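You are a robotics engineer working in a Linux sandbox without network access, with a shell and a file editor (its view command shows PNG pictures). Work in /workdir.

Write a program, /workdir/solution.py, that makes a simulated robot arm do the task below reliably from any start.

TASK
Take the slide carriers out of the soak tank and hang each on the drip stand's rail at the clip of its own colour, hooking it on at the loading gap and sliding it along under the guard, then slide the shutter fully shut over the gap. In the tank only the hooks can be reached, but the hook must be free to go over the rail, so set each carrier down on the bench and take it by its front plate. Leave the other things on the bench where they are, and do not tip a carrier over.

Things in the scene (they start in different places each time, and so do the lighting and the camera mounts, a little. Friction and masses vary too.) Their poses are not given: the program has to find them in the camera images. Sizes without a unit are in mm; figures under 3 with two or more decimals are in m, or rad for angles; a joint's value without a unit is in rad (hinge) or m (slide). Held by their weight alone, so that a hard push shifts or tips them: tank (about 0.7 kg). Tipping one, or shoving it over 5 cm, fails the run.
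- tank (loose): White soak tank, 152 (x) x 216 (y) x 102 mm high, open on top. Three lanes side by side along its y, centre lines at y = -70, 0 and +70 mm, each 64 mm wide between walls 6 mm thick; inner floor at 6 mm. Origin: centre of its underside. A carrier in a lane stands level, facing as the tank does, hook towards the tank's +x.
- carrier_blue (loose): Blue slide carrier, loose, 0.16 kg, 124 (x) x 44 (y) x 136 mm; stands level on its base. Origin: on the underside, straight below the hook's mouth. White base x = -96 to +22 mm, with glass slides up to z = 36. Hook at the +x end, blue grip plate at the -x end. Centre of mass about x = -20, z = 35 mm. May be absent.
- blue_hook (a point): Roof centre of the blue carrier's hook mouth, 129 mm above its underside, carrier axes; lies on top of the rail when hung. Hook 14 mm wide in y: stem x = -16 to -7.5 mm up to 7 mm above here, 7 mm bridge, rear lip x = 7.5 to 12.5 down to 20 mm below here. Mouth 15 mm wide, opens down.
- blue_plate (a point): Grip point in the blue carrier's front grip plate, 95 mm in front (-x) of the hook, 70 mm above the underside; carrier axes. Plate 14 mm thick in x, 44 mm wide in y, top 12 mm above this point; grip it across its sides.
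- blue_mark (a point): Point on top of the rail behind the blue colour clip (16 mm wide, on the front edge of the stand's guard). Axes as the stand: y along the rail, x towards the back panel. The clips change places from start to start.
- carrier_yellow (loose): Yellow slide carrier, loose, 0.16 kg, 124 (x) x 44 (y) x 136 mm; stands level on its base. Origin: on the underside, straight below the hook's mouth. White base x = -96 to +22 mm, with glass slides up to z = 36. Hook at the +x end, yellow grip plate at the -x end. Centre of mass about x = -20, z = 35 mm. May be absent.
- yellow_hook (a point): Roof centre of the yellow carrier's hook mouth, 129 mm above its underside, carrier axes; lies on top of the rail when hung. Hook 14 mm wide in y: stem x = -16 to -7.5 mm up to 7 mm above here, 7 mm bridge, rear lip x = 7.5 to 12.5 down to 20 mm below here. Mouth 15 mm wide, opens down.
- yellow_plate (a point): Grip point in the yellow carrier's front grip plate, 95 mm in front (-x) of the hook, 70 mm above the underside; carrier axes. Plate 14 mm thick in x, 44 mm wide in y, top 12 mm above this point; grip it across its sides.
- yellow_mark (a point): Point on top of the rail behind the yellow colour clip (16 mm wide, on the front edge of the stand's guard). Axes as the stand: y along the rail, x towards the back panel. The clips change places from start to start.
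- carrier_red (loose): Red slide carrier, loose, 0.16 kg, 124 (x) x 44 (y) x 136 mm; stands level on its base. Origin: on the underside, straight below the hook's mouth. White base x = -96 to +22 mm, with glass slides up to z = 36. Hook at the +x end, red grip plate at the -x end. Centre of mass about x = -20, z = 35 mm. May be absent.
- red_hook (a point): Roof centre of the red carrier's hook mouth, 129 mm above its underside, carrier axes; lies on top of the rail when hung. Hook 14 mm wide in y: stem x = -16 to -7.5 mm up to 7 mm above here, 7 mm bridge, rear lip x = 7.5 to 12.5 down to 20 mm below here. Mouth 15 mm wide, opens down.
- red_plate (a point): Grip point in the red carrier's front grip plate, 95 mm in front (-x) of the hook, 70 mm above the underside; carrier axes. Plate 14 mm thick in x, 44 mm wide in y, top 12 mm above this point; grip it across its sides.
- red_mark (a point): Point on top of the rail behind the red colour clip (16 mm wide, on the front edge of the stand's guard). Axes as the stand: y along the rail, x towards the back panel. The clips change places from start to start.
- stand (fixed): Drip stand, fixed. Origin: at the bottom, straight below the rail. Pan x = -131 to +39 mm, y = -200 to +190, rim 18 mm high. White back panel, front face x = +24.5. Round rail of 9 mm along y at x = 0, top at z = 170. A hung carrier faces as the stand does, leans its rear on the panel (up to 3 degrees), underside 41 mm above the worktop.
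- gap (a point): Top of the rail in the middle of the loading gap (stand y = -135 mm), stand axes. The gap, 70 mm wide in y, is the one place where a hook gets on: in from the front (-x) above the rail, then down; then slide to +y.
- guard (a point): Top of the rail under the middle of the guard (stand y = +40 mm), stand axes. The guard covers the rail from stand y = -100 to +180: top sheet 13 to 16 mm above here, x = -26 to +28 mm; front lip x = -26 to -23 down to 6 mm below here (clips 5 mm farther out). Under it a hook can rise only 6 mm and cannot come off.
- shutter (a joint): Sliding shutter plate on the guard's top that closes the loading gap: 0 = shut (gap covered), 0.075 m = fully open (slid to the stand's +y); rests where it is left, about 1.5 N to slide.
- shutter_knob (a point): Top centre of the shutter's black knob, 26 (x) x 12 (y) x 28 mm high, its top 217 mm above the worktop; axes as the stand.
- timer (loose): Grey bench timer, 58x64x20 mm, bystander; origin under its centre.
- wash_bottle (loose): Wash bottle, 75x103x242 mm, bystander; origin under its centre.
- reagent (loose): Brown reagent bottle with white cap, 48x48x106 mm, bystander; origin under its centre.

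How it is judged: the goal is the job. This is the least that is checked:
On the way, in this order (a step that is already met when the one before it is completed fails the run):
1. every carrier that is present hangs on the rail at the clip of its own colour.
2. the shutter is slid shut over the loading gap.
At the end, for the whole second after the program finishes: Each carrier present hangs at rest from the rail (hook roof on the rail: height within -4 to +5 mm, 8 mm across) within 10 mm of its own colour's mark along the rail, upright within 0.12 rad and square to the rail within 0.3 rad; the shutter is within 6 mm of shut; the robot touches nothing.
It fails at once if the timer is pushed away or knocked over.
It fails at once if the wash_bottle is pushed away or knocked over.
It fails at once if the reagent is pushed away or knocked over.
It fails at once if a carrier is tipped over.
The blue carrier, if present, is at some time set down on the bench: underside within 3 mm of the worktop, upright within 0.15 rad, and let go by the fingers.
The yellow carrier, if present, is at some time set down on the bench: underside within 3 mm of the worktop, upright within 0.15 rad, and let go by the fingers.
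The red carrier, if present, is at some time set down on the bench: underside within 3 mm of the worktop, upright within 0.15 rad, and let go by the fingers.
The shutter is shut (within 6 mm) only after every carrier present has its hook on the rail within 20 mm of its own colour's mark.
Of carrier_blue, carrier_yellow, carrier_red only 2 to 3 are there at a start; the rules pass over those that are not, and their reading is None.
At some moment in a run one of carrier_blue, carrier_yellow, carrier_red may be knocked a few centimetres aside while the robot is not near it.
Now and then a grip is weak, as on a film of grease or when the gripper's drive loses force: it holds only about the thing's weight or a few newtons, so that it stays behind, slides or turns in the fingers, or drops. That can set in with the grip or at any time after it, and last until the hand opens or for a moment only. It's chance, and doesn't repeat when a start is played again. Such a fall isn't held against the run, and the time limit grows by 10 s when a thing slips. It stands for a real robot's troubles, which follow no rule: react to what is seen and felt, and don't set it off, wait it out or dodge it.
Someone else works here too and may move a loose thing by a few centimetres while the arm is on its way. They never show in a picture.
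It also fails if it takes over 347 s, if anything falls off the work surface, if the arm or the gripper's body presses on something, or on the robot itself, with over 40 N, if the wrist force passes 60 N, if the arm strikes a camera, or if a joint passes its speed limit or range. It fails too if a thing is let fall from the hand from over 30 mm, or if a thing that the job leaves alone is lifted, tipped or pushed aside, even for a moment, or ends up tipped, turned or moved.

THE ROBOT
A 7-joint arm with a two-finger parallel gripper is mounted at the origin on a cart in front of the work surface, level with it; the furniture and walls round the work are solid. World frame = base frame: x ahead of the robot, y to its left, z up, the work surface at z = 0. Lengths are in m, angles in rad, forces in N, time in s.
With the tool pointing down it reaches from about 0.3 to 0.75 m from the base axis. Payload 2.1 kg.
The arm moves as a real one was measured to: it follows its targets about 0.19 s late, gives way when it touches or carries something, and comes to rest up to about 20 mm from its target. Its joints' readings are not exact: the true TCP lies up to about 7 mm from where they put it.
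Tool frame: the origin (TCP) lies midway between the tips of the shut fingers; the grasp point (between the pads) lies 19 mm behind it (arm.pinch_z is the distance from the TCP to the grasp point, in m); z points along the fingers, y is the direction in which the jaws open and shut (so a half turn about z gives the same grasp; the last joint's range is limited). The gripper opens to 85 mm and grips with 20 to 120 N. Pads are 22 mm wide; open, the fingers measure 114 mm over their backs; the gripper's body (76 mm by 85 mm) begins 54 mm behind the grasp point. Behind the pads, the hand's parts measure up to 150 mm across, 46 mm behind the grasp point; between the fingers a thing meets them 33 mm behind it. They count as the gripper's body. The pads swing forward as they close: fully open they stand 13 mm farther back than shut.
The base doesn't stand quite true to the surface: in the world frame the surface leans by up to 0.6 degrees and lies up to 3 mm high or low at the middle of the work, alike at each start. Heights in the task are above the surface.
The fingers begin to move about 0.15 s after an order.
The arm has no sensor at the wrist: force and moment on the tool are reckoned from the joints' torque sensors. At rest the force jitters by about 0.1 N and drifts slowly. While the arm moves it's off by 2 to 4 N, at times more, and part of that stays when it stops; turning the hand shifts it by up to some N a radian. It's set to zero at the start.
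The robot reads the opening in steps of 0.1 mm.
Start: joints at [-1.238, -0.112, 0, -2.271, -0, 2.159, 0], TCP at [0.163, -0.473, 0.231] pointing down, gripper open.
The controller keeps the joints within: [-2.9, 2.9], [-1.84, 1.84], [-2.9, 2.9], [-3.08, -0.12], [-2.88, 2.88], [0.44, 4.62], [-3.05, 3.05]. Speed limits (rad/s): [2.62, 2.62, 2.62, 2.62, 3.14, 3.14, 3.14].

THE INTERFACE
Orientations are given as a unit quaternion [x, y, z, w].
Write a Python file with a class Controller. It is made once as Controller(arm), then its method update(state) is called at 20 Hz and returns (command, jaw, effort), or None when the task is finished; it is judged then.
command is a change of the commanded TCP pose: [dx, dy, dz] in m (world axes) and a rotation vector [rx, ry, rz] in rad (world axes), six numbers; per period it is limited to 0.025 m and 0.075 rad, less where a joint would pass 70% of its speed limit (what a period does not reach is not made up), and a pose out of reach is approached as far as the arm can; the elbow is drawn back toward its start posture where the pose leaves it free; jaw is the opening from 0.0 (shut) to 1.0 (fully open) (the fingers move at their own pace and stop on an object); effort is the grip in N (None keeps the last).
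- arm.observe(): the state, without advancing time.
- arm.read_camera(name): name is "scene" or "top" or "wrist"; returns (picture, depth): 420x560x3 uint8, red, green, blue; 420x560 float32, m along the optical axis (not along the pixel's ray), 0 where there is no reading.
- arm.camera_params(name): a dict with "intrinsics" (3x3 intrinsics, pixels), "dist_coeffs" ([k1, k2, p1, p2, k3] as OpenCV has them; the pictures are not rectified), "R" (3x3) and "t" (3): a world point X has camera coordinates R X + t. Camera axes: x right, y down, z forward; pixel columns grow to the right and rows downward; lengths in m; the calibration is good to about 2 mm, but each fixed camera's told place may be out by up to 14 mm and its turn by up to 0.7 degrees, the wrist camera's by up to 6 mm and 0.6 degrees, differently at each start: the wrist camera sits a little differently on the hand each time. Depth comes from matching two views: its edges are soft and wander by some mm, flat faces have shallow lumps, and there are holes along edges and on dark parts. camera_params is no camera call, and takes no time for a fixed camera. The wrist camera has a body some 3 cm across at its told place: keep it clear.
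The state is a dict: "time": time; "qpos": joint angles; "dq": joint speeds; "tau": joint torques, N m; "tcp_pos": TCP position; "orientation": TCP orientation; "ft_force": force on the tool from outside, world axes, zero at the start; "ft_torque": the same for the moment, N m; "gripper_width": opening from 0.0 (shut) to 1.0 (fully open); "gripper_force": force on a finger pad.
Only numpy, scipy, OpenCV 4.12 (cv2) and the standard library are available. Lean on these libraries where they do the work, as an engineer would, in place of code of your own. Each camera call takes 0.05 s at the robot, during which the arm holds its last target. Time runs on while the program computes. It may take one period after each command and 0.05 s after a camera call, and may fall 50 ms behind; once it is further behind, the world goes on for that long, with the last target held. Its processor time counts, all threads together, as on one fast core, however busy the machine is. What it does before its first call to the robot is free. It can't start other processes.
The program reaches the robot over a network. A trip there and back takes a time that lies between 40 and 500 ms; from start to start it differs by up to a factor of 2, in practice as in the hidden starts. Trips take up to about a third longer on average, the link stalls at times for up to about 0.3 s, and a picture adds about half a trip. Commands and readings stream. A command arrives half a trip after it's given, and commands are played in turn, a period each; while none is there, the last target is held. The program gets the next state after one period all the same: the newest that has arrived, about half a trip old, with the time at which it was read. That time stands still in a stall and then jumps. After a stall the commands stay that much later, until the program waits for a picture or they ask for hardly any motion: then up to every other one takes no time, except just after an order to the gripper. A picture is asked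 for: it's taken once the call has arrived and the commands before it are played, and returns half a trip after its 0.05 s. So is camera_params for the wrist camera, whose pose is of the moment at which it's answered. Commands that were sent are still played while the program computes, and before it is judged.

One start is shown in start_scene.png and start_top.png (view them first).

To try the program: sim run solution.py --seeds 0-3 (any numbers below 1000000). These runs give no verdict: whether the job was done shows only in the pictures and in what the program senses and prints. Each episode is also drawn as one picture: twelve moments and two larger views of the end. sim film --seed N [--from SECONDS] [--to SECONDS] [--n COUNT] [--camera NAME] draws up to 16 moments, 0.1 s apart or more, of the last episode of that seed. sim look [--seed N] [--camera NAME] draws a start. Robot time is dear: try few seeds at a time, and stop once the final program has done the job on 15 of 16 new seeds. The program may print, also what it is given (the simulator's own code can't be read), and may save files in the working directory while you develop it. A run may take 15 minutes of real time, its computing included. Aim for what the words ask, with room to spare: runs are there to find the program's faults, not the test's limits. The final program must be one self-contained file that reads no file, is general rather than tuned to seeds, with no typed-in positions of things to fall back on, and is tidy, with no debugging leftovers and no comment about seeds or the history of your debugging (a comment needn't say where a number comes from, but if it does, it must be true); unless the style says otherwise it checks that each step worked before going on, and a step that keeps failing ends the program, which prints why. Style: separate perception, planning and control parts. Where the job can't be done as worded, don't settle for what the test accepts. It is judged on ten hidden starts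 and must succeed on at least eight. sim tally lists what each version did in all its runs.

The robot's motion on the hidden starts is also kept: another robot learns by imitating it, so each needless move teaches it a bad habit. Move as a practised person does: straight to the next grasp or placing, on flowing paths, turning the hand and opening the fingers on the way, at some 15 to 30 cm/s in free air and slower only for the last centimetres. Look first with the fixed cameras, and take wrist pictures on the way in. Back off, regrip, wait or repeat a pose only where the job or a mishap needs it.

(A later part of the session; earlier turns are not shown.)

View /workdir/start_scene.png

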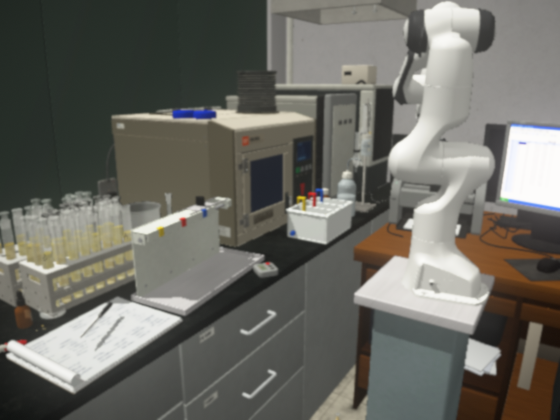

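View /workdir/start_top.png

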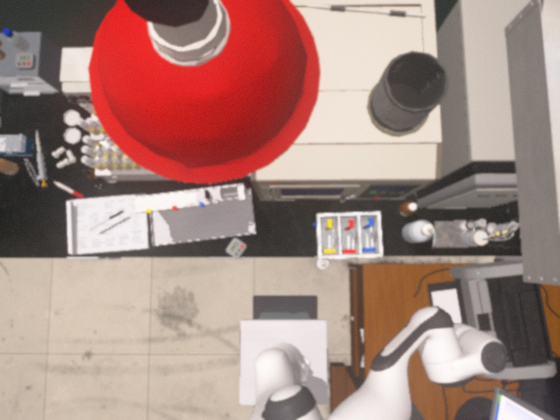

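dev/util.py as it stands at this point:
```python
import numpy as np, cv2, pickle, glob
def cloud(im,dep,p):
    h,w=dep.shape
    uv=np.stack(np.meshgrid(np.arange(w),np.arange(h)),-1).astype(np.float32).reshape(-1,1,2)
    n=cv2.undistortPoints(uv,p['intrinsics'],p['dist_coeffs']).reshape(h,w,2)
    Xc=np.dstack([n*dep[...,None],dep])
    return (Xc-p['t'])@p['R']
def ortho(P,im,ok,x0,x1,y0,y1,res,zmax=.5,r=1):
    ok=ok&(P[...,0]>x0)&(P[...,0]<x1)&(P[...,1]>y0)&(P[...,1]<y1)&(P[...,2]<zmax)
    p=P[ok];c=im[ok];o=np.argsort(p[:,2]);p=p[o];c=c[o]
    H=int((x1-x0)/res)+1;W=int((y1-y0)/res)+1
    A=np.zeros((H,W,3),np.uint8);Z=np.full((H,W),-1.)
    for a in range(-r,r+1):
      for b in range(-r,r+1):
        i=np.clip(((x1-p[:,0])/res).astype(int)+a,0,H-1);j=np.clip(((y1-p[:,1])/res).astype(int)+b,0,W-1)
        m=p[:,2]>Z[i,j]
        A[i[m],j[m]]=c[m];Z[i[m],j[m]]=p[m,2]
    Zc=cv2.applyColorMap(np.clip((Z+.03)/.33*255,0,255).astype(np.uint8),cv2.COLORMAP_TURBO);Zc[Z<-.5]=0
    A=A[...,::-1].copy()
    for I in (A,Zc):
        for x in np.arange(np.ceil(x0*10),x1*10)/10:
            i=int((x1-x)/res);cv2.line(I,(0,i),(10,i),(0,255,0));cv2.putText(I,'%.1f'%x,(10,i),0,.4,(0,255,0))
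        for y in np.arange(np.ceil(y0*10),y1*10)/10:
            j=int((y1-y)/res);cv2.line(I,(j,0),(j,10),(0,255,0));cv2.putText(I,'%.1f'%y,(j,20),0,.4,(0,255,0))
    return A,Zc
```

```bash
cd /workdir; cat > dev/ex1.py <<'E'
import numpy as np, pickle, os
from scipy.spatial.transform import Rotation as Ro, Slerp
def ori(yaw,tilt=0):
    return Ro.from_euler('z',yaw)*Ro.from_euler('y',-tilt)*Ro.from_euler('x',np.pi)
class Controller:
    def __init__(s, arm):
        s.arm=arm; s.g=s.run(); s.log=[]; s.pics=[]; s.jaw=1.
    def update(s, st):
        s.st=st
        if not s.log: s.p=st['tcp_pos'].copy(); s.R=Ro.from_quat(st['orientation'])
        s.log.append((st,s.p.copy(),s.R.as_quat()))
        c=next(s.g,None)
        if c is None: pickle.dump((s.log,s.pics),open('/workdir/data/ex1.pkl','wb'))
        return c
    def go(s,p,R,v=.2):
        p0,R0=s.p.copy(),s.R; p=np.array(p); rv=(R*R0.inv()).as_rotvec()
        n=int(max(np.linalg.norm(p-p0)/v,np.linalg.norm(rv)/.6,.4)*1.5*20)
        for k in range(1,n+1):
            u=k/n;u=u*u*(3-2*u)
            q=p0+u*(p-p0);Q=Ro.from_rotvec(rv*u)*R0
            c=np.r_[q-s.p,(Q*s.R.inv()).as_rotvec()];s.p,s.R=q,Q
            yield c,s.jaw,None
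    def wait(s,n):
        for _ in range(n): yield np.zeros(6),s.jaw,None
    def pic(s,n='wrist'):
        s.pics.append((n,)+s.arm.read_camera(n)+(s.arm.camera_params(n),s.arm.observe()))
    def run(s):
        s.pic('top');s.pic('scene');s.pic()
        s.jaw=.5
        for p,y,t in [((.42,-.21,.27),0,0),((.48,-.21,.19),0,.2),((.48,0.02,.22),0,0),((.42,0.02,.13),0,0),((.42,.19,.22),.2,0),((.40,.3,.26),.2,0),((.43,.40,.2),.2,0),((.40,.2,.15),.2,0)]:
            yield from s.go(p,ori(y,t)); yield from s.wait(20); s.pic()
        s.pic('scene')
        for d in [(.002,0,0)]*4+[(-.002,0,0)]*4+[(0,.002,0)]*4+[(0,0,.002)]*4+[(0,0,-.002)]*4:
            yield from s.go(s.p+d,s.R)
        s.jaw=0
        yield from s.wait(20); s.pic()
E
sim run dev/ex1.py --seeds 1
cat > dev/v2.py <<'E'
from util import *
from scipy.spatial.transform import Rotation as Ro
log,pics=pickle.load(open('../data/ex1.pkl','rb'))
W=[p for p in pics if p[0]=='wrist']
ims=[p[1][...,::-1] for p in W]+[pics[-2][1][...,::-1]]*2
ds=[cv2.applyColorMap(np.clip(p[2]/.6*255,0,255).astype(np.uint8),cv2.COLORMAP_TURBO) for p in W];ds+=ds[:2]
g=lambda L:np.vstack([np.hstack(L[i:i+3]) for i in range(0,12,3)])
cv2.imwrite('../pics/a.png',g(ims));cv2.imwrite('../pics/b.png',g(ds))
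np.set_printoptions(precision=1,suppress=True,linewidth=200)
for i,(st,p,q) in enumerate(log):
    if i%4==0: print(i,'%.2f'%st['time'],p*1e3,(st['tcp_pos']-p)*1e3,(Ro.from_quat(st['orientation'])*Ro.from_quat(q).inv()).as_rotvec()*1e3,st['ft_force'],'%.3f'%st['gripper_width'])
E
cd dev; python3 v2.py
```

View /workdir/pics/a.png

View /workdir/pics/b.png

```text
seed 1: ran (36.73 s)
  peaks (forces smoothed over 0.04 s; joint_speed as a share of its limit): {'wrist_N': 1.18, 'joint_speed': 0.28}
seed 1 drawn, picture: /workdir/pics/film_9_1.png
1 run
0 0.00 [ 163.3 -472.3  228.4] [0. 0. 0.] [ 0. -0.  0.] [0. 0. 0.] 1.000
4 0.81 [ 166.4 -469.1  228.9] [-3.2 -3.2 -0.5] [  0.    0.1 -15.3] [-0.   0.   0.1] 1.000
8 1.01 [ 175.4 -460.   230.4] [-11.8 -12.3  -1.9] [  0.1   0.3 -57.8] [-0.6 -0.2  0.2] 0.748
12 1.21 [ 189.2 -445.9  232.6] [-18.9 -24.   -4.2] [   0.1    1.2 -100.6] [-0.5  0.1  0.5] 0.501
16 1.41 [ 207.  -427.6  235.5] [-21.9 -34.6  -7.5] [   0.9    3.4 -129.6] [-0.1 -0.6  1.2] 0.501
20 1.60 [ 228.  -406.2  238.9] [-25.5 -42.2  -9.5] [  -1.3    5.4 -155.1] [ 0.7  0.6 -0.4] 0.501
24 1.81 [ 251.2 -382.5  242.7] [-27.2 -46.1  -9.3] [  -8.7    6.1 -167. ] [-0.9  1.  -0.5] 0.501
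28 2.01 [ 275.9 -357.3  246.7] [-28.3 -47.9  -9.2] [ -11.5    4.5 -177.8] [0.9 1.3 0.8] 0.501
32 2.21 [ 301.1 -331.5  250.7] [-28.4 -47.7  -8.9] [ -11.5    2.8 -183.1] [ 1.   1.2 -1.3] 0.501
36 2.41 [ 326.  -306.1  254.8] [-28.2 -46.9  -8.6] [ -11.8    1.2 -185.8] [ 0.9  3.3 -0.7] 0.501
40 2.61 [ 349.7 -281.9  258.6] [-27.1 -45.   -8.3] [ -11.7   -0.6 -181.2] [ 0.6  2.9 -0.6] 0.501
44 2.81 [ 371.3 -259.8  262.1] [-25.  -40.6  -9.1] [ -12.6   -2.5 -168.9] [ 1.   3.3 -0.3] 0.501
48 3.00 [ 390.  -240.7  265.1] [-24.  -35.4 -10.7] [ -14.1   -4.1 -154.7] [ 0.   2.6 -0.3] 0.501
52 3.21 [ 404.9 -225.4  267.6] [-20.4 -27.8  -9.9] [ -16.4   -6.4 -126.1] [ 2.   3.1 -0.4] 0.501
56 3.41 [ 415.1 -215.   269.2] [-15.9 -20.4  -6.4] [-19.6 -10.5 -95.8] [0.8 3.7 0.7] 0.501
60 3.61 [ 419.8 -210.2  270. ] [ -9.6 -11.8  -3.3] [-20.6 -14.2 -59.6] [ 2.1  5.1 -0.9] 0.501
64 3.81 [ 420. -210.  270.] [-2.3 -3.9 -2.4] [-19.3 -15.3 -26. ] [ 0.9  5.7 -1.9] 0.501
68 4.01 [ 420. -210.  270.] [ 0.7 -1.1 -2.8] [-17.1 -15.1 -16. ] [ 0.7  5.5 -1.1] 0.501
72 4.21 [ 420. -210.  270.] [ 0.8 -1.2 -3. ] [-13.9 -16.3 -15.7] [ 0.7  5.2 -1.4] 0.501
76 4.41 [ 420. -210.  270.] [ 0.9 -1.  -2.8] [-11.2 -17.9 -15.7] [ 0.3  5.4 -1.1] 0.501
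80 4.61 [ 420. -210.  270.] [ 1.2 -0.4 -2.6] [ -8.8 -19.4 -14.7] [ 0.3  5.1 -1.5] 0.501
84 5.09 [ 426.2 -210.   261.7] [-4.6  0.3  5.7] [ -4.6  -0.5 -13.6] [ 0.3  4.8 -0.9] 0.501
88 5.29 [ 447. -210.  234.] [-25.2   1.   31.9] [ -1.6  70.6 -12.5] [-0.1  5.3 -0.3] 0.501
92 5.49 [ 469.5 -210.   204. ] [-31.8  -1.7  49.3] [ -9.  104.  -11.1] [0.4 4.3 1.7] 0.501
96 5.69 [ 480. -210.  190.] [-18.6  -1.3  30.6] [-6.3 67.3 -9.5] [0.1 4.4 1. ] 0.501
100 5.89 [ 480. -210.  190.] [-4.1 -0.5  2.2] [ 0.8 26.8 -8.3] [ 0.2  4.2 -0.1] 0.501
104 6.09 [ 480. -210.  190.] [-1.8 -1.  -4.4] [ 3.6 23.4 -8.9] [-0.3  4.4  1.6] 0.501
108 6.28 [ 480. -210.  190.] [-1.5 -1.3 -4.2] [ 3.4 22.  -9.3] [-0.9  4.6  1. ] 0.501
112 6.49 [ 480. -210.  190.] [-1.4 -1.2 -4.1] [ 3.8 21.5 -9.1] [-1.   4.5  1. ] 0.501
116 6.68 [ 480. -210.  190.] [-1.3 -1.1 -4.1] [ 4.2 21.3 -9.1] [-0.9  4.6  1. ] 0.501
120 7.17 [ 480.  -201.2  191.1] [-1.2 -9.8 -5.2] [ 4.7 13.2 -9. ] [-0.7  4.4  1.1] 0.501
124 7.37 [ 480.  -177.8  194.2] [ -0.1 -30.6  -8.2] [ 4.7 -7.1 -3.7] [-1.   3.2  1.5] 0.501
128 7.57 [ 480.  -144.3  198.6] [  5.8 -50.7 -11.2] [  6.1 -38.4   9.4] [-1.1  3.   0.9] 0.501
132 7.77 [ 480.  -105.1  203.7] [ 11.3 -59.  -13.1] [ 11.  -57.9  11.4] [1.8 2.9 2. ] 0.501
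136 7.97 [480.  -64.9 208.9] [ 12.4 -58.1 -12.6] [ 14.7 -61.2  13.5] [3.  1.9 1. ] 0.501
140 8.17 [480.  -28.  213.7] [ 10.  -52.2 -12. ] [ 15.9 -59.6  14.4] [2.5 3.8 1. ] 0.501
144 8.37 [480.    1.  217.5] [  5.4 -41.3 -12.2] [ 15.2 -52.3  14.8] [0.4 2.7 1.2] 0.501
148 8.57 [480.   17.7 219.7] [  3.4 -25.2  -9.7] [ 14.6 -40.3  15.2] [0.8 3.7 0.3] 0.501
152 8.77 [480.  20. 220.] [ 2.2 -5.9 -5. ] [ 13.4 -26.5  15.4] [1.6 4.6 0. ] 0.501
156 8.97 [480.  20. 220.] [ 1.9  2.  -2.9] [ 11.4 -22.2  16.3] [0.6 4.1 0.4] 0.501
160 9.17 [480.  20. 220.] [ 1.8  1.6 -2.7] [ 10.6 -21.8  15.9] [0.6 3.6 0.4] 0.501
164 9.37 [480.  20. 220.] [ 1.8  0.6 -2.4] [ 10.8 -21.9  15.2] [0.8 4.4 0.6] 0.501
168 9.56 [480.  20. 220.] [ 1.7  0.8 -2.2] [ 10.8 -22.1  15.2] [0.9 4.5 0.6] 0.501
172 10.04 [477.4  20.  216.1] [4.2 1.  2. ] [ 10.9 -22.4  15.3] [0.7 4.3 0.5] 0.501
176 10.25 [461.   20.  191.5] [20.6  1.1 26.4] [ 11.1 -21.9  15.3] [0.7 4.3 0.9] 0.501
180 10.45 [439.   20.  158.5] [32.5  1.1 47.9] [12.3  0.2 14.7] [2.7 4.8 3.1] 0.501
184 10.65 [422.6  20.  133.9] [29.5  0.7 41.1] [11.  10.3 14.7] [2.6 4.5 0.3] 0.501
188 10.85 [420.  20. 130.] [10.1  0.6 13. ] [ 8.9 14.7 15.1] [2.5 5.  0.2] 0.501
192 11.05 [420.  20. 130.] [-0.8  0.6 -0.3] [ 8.7 18.2 14.9] [ 2.8  5.  -0.5] 0.501
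196 11.25 [420.  20. 130.] [-0.8  0.7 -0.5] [10.2 16.9 14.1] [ 3.   4.7 -0. ] 0.501
200 11.45 [420.  20. 130.] [-0.7  0.6 -0.4] [10.7 16.6 13.7] [ 3.1  4.6 -0.1] 0.501
204 11.65 [420.  20. 130.] [-0.7  0.7 -0.3] [10.5 16.5 13.6] [ 3.2  4.5 -0.3] 0.501
208 12.12 [420.   22.5 131.3] [-0.6 -1.8 -1.5] [10.3 16.3 10.7] [ 3.2  4.2 -0.3] 0.501
212 12.32 [420.   40.1 140.6] [ -0.7 -18.7 -10.8] [10.2 16.4 -8.9] [ 3.1  3.6 -0.2] 0.501
216 12.53 [420.   69.6 156.2] [ -0.5 -38.7 -25.3] [  9.7  13.9 -30.7] [1.6 3.2 0.6] 0.501
220 12.72 [420. 105. 175.] [  3.6 -49.9 -34.2] [  8.   -3.8 -41.9] [0.6 3.3 0.4] 0.501
224 12.93 [420.  140.4 193.8] [  4.5 -50.9 -34.6] [  2.3  -9.1 -41.2] [ 2.   3.9 -0.7] 0.501
228 13.12 [420.  169.9 209.4] [  4.4 -44.4 -29.2] [ -2.7 -14.4 -31.5] [ 1.5  3.8 -0.1] 0.501
232 13.32 [420.  187.5 218.7] [  4.1 -29.9 -20.3] [ -3.9 -18.4 -13.6] [ 2.2  5.3 -0.1] 0.501
236 13.53 [420. 190. 220.] [  3.5 -10.3  -8.2] [ -2.8 -21.9   9.7] [2.2 5.4 0.5] 0.501
240 13.72 [420. 190. 220.] [ 3.1 -1.7 -2.7] [ -1.3 -23.9  19.9] [ 1.6  5.2 -0.4] 0.501
244 13.93 [420. 190. 220.] [ 2.8 -1.1 -2.5] [ -0.3 -23.2  20.7] [ 1.9  5.1 -1.1] 0.501
248 14.12 [420. 190. 220.] [ 2.8 -1.2 -2.3] [  2.4 -22.3  19.6] [ 2.   5.2 -0.8] 0.501
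252 14.32 [420. 190. 220.] [ 2.6 -0.7 -2.1] [  4.9 -21.5  19. ] [ 1.7  5.  -0.9] 0.501
256 14.81 [419.2 194.2 221.5] [ 2.9 -3.9 -3.3] [  9.5 -20.   17.7] [ 1.8  5.1 -1. ] 0.501
260 15.01 [414.3 221.4 231.4] [  7.4 -30.1 -13.1] [  9.7 -19.7  17. ] [ 2.   3.9 -0.9] 0.501
264 15.20 [407.4 259.4 245.2] [ 10.5 -54.2 -21.7] [ 10.4 -18.7  14.5] [ 1.8  2.8 -1.3] 0.501
268 15.41 [401.6 290.9 256.7] [  8.5 -49.7 -18.5] [ 10.8 -21.8  15. ] [ 1.8  4.2 -0.4] 0.501
272 15.61 [400. 300. 260.] [  1.6 -20.6  -7.7] [ 13.3 -23.5  17.3] [ 0.6  4.2 -1.1] 0.501
276 15.81 [400. 300. 260.] [-1.6 -0.4 -1.1] [ 16.9 -20.6  18.6] [ 0.3  5.3 -0.8] 0.501
280 16.01 [400. 300. 260.] [-0.2  1.6 -2. ] [ 17.2 -16.7  17.4] [-0.8  4.4 -0.5] 0.501
284 16.21 [400. 300. 260.] [ 0.2  1.2 -2.7] [ 18.1 -14.3  16. ] [-0.9  4.2 -0.3] 0.501
288 16.41 [400. 300. 260.] [ 0.2  1.3 -2.5] [ 18.8 -14.3  16.4] [-1.1  4.3 -0. ] 0.501
292 16.95 [400.3 300.9 259.5] [-0.3  0.6 -1.6] [ 19.1 -14.4  16.6] [-1.3  4.2 -0.2] 0.501
296 17.15 [405.7 318.9 248.7] [ -5.8 -17.2   9. ] [ 18.9 -14.2  16.5] [-0.9  4.3  0.1] 0.501
300 17.35 [415. 350. 230.] [-15.4 -42.   24.6] [ 15.  -10.4  14.9] [ 0.2  3.3 -0.4] 0.501
304 17.55 [424.3 381.1 211.3] [-22.1 -51.8  31.4] [ 6.1 -0.9 13.9] [0.3 4.1 0.4] 0.501
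308 17.75 [429.7 399.1 200.5] [-18.5 -38.6  21.9] [ 3.1  2.8 14.3] [1.1 5.9 0.2] 0.501
312 17.95 [430. 400. 200.] [-10.7 -13.3   3.1] [-0.2 10.4 15.7] [ 0.8  5.6 -0. ] 0.501
316 18.15 [430. 400. 200.] [-6.7 -2.8 -4.6] [-0.6 16.3 17.1] [0.9 4.4 0.1] 0.501
320 18.35 [430. 400. 200.] [-4.1 -1.7 -2.9] [ 1.8 12.5 15.6] [0.7 3.7 0.7] 0.501
324 18.55 [430. 400. 200.] [-3.3 -1.7 -2.5] [ 1.3 10.5 15.1] [0.1 3.9 0.3] 0.501
328 18.75 [430. 400. 200.] [-3.3 -1.8 -2.6] [-0.1  9.6 15.3] [0.4 3.7 0.4] 0.501
332 19.23 [429.2 394.7 198.7] [-2.3  3.2 -1.4] [-2.   8.1 15.3] [0.4 3.4 0.3] 0.501
336 19.43 [426.1 374.  193.5] [ 1.6 23.1  3.7] [-2.6  7.7 13.4] [0.2 3.8 0.3] 0.501
340 19.63 [421.3 342.3 185.6] [ 9.3 45.6  7.9] [-9.2 10.8 -0.8] [0.8 5.2 0.7] 0.501
344 19.83 [415.7 304.8 176.2] [14.7 58.9  7.2] [-18.   11.4  -8.3] [ 1.   4.8 -0.4] 0.501
348 20.03 [410.  266.7 166.7] [17.4 60.7  7.6] [-23.8  10.7  -8.1] [1.  5.2 0. ] 0.501
352 20.23 [405.  233.1 158.3] [17.3 53.3  7.5] [-26.   11.1  -8.4] [ 0.7  5.6 -0.7] 0.501
356 20.43 [401.4 209.1 152.3] [14.2 39.5  5.2] [-24.8  13.3  -9.6] [ 2.3  5.6 -1.7] 0.501
360 20.62 [400. 200. 150.] [ 9.3 20.7  1. ] [-21.6  15.6 -11. ] [1.9 3.  0.4] 0.501
364 20.83 [400. 200. 150.] [ 4.3  4.3 -2.6] [-18.4  16.3 -12.1] [1.  3.  0.8] 0.501
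368 21.03 [400. 200. 150.] [ 2.3  2.2 -2.4] [-17.1  15.1 -12. ] [1.3 4.1 0.3] 0.501
372 21.23 [400. 200. 150.] [ 2.3  2.2 -2.3] [-16.8  14.6 -11.9] [1.7 3.8 0.2] 0.501
376 21.43 [400. 200. 150.] [ 2.3  2.2 -2.3] [-16.8  14.6 -11.6] [1.4 3.7 0.3] 0.501
380 21.63 [400. 200. 150.] [ 2.4  2.2 -2.3] [-16.8  14.6 -11.4] [1.7 3.7 0.5] 0.501
384 22.29 [400.5 200.  150. ] [ 2.   1.7 -2.3] [-16.9  14.5 -11.5] [1.5 3.7 0.4] 0.501
388 22.48 [401.5 200.  150. ] [ 1.2  1.7 -2.2] [-16.9  14.3 -11.4] [1.6 3.8 0.4] 0.501
392 22.69 [402. 200. 150.] [ 1.   1.4 -2.2] [-16.8  13.7 -11.2] [1.3 3.9 0.5] 0.501
396 22.89 [402.5 200.  150. ] [ 0.8  1.  -2.1] [-16.8  13.2 -11.2] [1.4 4.3 0.5] 0.501
400 23.08 [403.5 200.  150. ] [-0.   0.9 -2.1] [-16.8  12.9 -11. ] [1.2 4.5 0.7] 0.501
404 23.29 [404. 200. 150.] [-0.2  0.6 -2.1] [-16.7  12.3 -10.8] [1.3 4.3 0.8] 0.501
408 23.49 [404.5 200.  150. ] [-0.4  0.3 -2. ] [-16.6  11.8 -10.8] [1.3 4.3 0.8] 0.501
412 23.69 [405.5 200.  150. ] [-1.2  0.1 -2. ] [-16.7  11.5 -10.6] [1.3 4.6 0.6] 0.501
416 23.89 [406. 200. 150.] [-1.4 -0.1 -1.9] [-16.5  10.9 -10.5] [1.4 4.4 0.7] 0.501
420 24.09 [406.5 200.  150. ] [-1.7 -0.5 -1.9] [-16.4  10.5 -10.5] [1.3 4.5 0.4] 0.501
424 24.29 [407.5 200.  150. ] [-2.5 -0.6 -1.9] [-16.5  10.2 -10.4] [1.  4.4 0.6] 0.501
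428 24.49 [408. 200. 150.] [-2.7 -0.8 -1.8] [-16.3   9.6 -10.3] [1.1 4.7 0.4] 0.501
432 24.69 [407.5 200.  150. ] [-1.9 -1.2 -1.8] [-16.2   9.2 -10.3] [1.1 4.7 0.4] 0.501
436 24.89 [406.5 200.  150. ] [-0.9 -1.2 -1.8] [-16.3   9.1 -10.1] [1.  4.6 0.5] 0.501
440 25.09 [406. 200. 150.] [-0.5 -0.8 -1.8] [-16.5   9.   -9.2] [1.6 4.5 0.5] 0.501
444 25.29 [405.5 200.  150. ] [-0.2 -0.6 -1.8] [-16.6   8.9  -8.5] [1.6 4.7 0.7] 0.501
448 25.49 [404.5 200.  150. ] [ 0.8 -0.5 -1.8] [-16.7   8.9  -8.2] [1.5 4.7 0.4] 0.501
452 25.69 [404. 200. 150.] [ 1.2 -0.2 -1.8] [-16.9   8.8  -7.5] [1.8 4.8 0.5] 0.501
456 25.89 [403.5 200.  150. ] [ 1.5  0.1 -1.8] [-17.    8.7  -6.7] [1.7 4.8 0.6] 0.501
460 26.09 [402.5 200.  150. ] [ 2.4  0.2 -1.8] [-17.1   8.7  -6.4] [1.8 4.5 0.6] 0.501
464 26.28 [402. 200. 150.] [ 2.9  0.4 -1.8] [-17.2   8.6  -5.8] [1.8 4.6 0.4] 0.501
468 26.49 [401.5 200.  150. ] [ 3.2  0.7 -1.8] [-17.3   8.5  -5. ] [1.9 4.4 0.2] 0.501
472 26.69 [400.5 200.  150. ] [ 4.1  0.8 -1.8] [-17.4   8.5  -4.7] [1.7 4.4 0.5] 0.501
476 26.89 [400. 200. 150.] [ 4.4  1.  -1.9] [-17.6   8.7  -4. ] [1.9 4.2 0.3] 0.501
480 27.09 [400.  200.5 150. ] [ 3.9  0.6 -2.2] [-18.1   9.4  -3.3] [2.1 4.3 0.1] 0.501
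484 27.29 [400.  201.5 150. ] [ 3.7 -0.2 -2.3] [-18.2   9.6  -2.8] [ 2.3  4.2 -0.1] 0.501
488 27.49 [400. 202. 150.] [ 3.4 -0.2 -2.3] [-18.4   9.5  -1.4] [ 1.9  4.  -0.1] 0.501
492 27.69 [400.  202.5 150. ] [ 3.2 -0.2 -2.3] [-18.5   9.4  -0.1] [2.  4.  0.1] 0.501
496 27.89 [400.  203.5 150. ] [ 3.  -1.  -2.3] [-18.5   9.4   0.5] [2.1 4.1 0.1] 0.501
500 28.09 [400. 204. 150.] [ 2.8 -1.  -2.3] [-18.7   9.3   1.7] [2.2 4.  0.1] 0.501
504 28.29 [400.  204.5 150. ] [ 2.6 -1.1 -2.3] [-18.8   9.2   3. ] [2.6 3.7 0. ] 0.501
508 28.48 [400.  205.5 150. ] [ 2.5 -1.8 -2.3] [-18.9   9.2   3.4] [2.5 3.7 0. ] 0.501
512 28.69 [400. 206. 150.] [ 2.2 -1.9 -2.3] [-19.    9.1   4.6] [ 2.5  3.7 -0.3] 0.501
516 28.89 [400.  206.5 150. ] [ 2.  -2.  -2.3] [-19.1   9.1   5.8] [ 2.6  3.9 -0.5] 0.501
520 29.09 [400.  207.5 150. ] [ 1.9 -2.7 -2.3] [-19.1   9.    6.3] [ 2.8  4.  -0.6] 0.501
524 29.29 [400. 208. 150.] [ 1.7 -2.8 -2.3] [-19.3   9.    7.3] [ 2.5  4.  -0.6] 0.501
528 29.49 [400.  208.  150.5] [ 1.5 -2.4 -2.8] [-19.2   9.    8.4] [ 2.6  4.  -0.6] 0.501
532 29.69 [400.  208.  151.5] [ 1.4 -2.3 -3.8] [-19.3   9.    8.6] [ 2.7  4.1 -0.6] 0.501
536 29.89 [400. 208. 152.] [ 1.4 -2.3 -4.3] [-19.2   9.    8.5] [ 2.6  3.9 -0.3] 0.501
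540 30.09 [400.  208.  152.5] [ 1.4 -2.3 -4.8] [-19.2   8.9   8.5] [ 2.5  4.1 -0.5] 0.501
544 30.29 [400.  208.  153.5] [ 1.4 -2.3 -5.7] [-19.2   8.8   8.5] [ 2.6  3.9 -0.5] 0.501
548 30.49 [400. 208. 154.] [ 1.7 -2.2 -5.6] [-18.6   7.6   8.5] [ 2.8  4.7 -1.1] 0.501
552 30.69 [400.  208.  154.5] [ 2.  -2.  -5.3] [-17.7   6.    8.5] [ 2.5  5.  -0.9] 0.501
556 30.89 [400.  208.  155.5] [ 2.1 -1.9 -5.9] [-17.3   5.2   8.5] [ 2.6  5.1 -0.9] 0.501
560 31.09 [400. 208. 156.] [ 2.3 -1.8 -5.9] [-16.7   4.2   8.5] [ 2.5  5.  -1. ] 0.501
564 31.29 [400.  208.  156.5] [ 2.6 -1.7 -5.6] [-16.    2.7   8.5] [ 2.2  4.7 -1. ] 0.501
568 31.49 [400.  208.  157.5] [ 2.7 -1.6 -6.2] [-15.5   1.9   8.5] [ 1.9  4.6 -1.2] 0.501
572 31.69 [400. 208. 158.] [ 2.9 -1.5 -6.1] [-15.    0.8   8.5] [ 1.6  4.8 -1.3] 0.501
576 31.89 [400.  208.  157.5] [ 3.2 -1.4 -4.9] [-14.2  -0.7   8.5] [ 1.3  5.  -1.2] 0.501
580 32.09 [400.  208.  156.5] [ 3.3 -1.3 -3.7] [-14.   -1.1   8.5] [ 1.4  5.2 -1.1] 0.501
584 32.29 [400. 208. 156.] [ 3.3 -1.3 -3.2] [-14.   -1.1   8.5] [ 1.3  5.  -1.1] 0.501
588 32.49 [400.  208.  155.5] [ 3.2 -1.3 -2.7] [-14.   -1.1   8.5] [ 1.2  5.3 -1.2] 0.501
592 32.69 [400.  208.  154.5] [ 3.3 -1.3 -1.7] [-14.   -1.1   8.5] [ 1.2  4.9 -1.2] 0.501
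596 32.89 [400. 208. 154.] [ 3.3 -1.3 -1.2] [-14.   -1.1   8.5] [ 1.3  5.1 -1. ] 0.501
600 33.09 [400.  208.  153.5] [ 3.3 -1.3 -0.7] [-14.   -1.1   8.5] [ 1.2  5.  -1.2] 0.501
604 33.29 [400.  208.  152.5] [ 3.2 -1.3  0.3] [-14.   -1.1   8.5] [ 1.2  5.  -1. ] 0.501
608 33.49 [400. 208. 152.] [ 3.3 -1.3  0.8] [-14.   -1.1   8.5] [ 1.2  5.1 -1.1] 0.501
612 33.69 [400.  208.  151.5] [ 3.3 -1.3  1.3] [-14.   -1.1   8.5] [ 1.2  5.1 -1.2] 0.501
616 33.89 [400.  208.  150.5] [ 3.3 -1.3  2.3] [-14.   -1.1   8.5] [ 1.2  5.  -1.1] 0.501
620 34.08 [400. 208. 150.] [ 3.  -1.4  2.6] [-14.2  -0.6   8.5] [ 1.3  5.  -1.1] 0.501
624 34.29 [400. 208. 150.] [ 2.5 -1.7  2.2] [-14.7   0.3   8.5] [ 1.5  5.  -0.5] 0.501
628 34.49 [400. 208. 150.] [ 2.4 -1.8  2.1] [-14.9   0.6   8.5] [ 1.3  4.9 -0.6] 0.256
632 34.68 [400. 208. 150.] [ 2.4 -1.8  2.1] [-14.8   0.6   8.5] [ 1.4  5.  -0.5] 0.000
636 34.89 [400. 208. 150.] [ 2.4 -1.7  2.1] [-14.8   0.6   8.5] [ 1.3  4.9 -0.4] 0.000
640 35.09 [400. 208. 150.] [ 2.4 -1.8  2.1] [-14.8   0.6   8.5] [ 1.3  4.9 -0.5] 0.000
```

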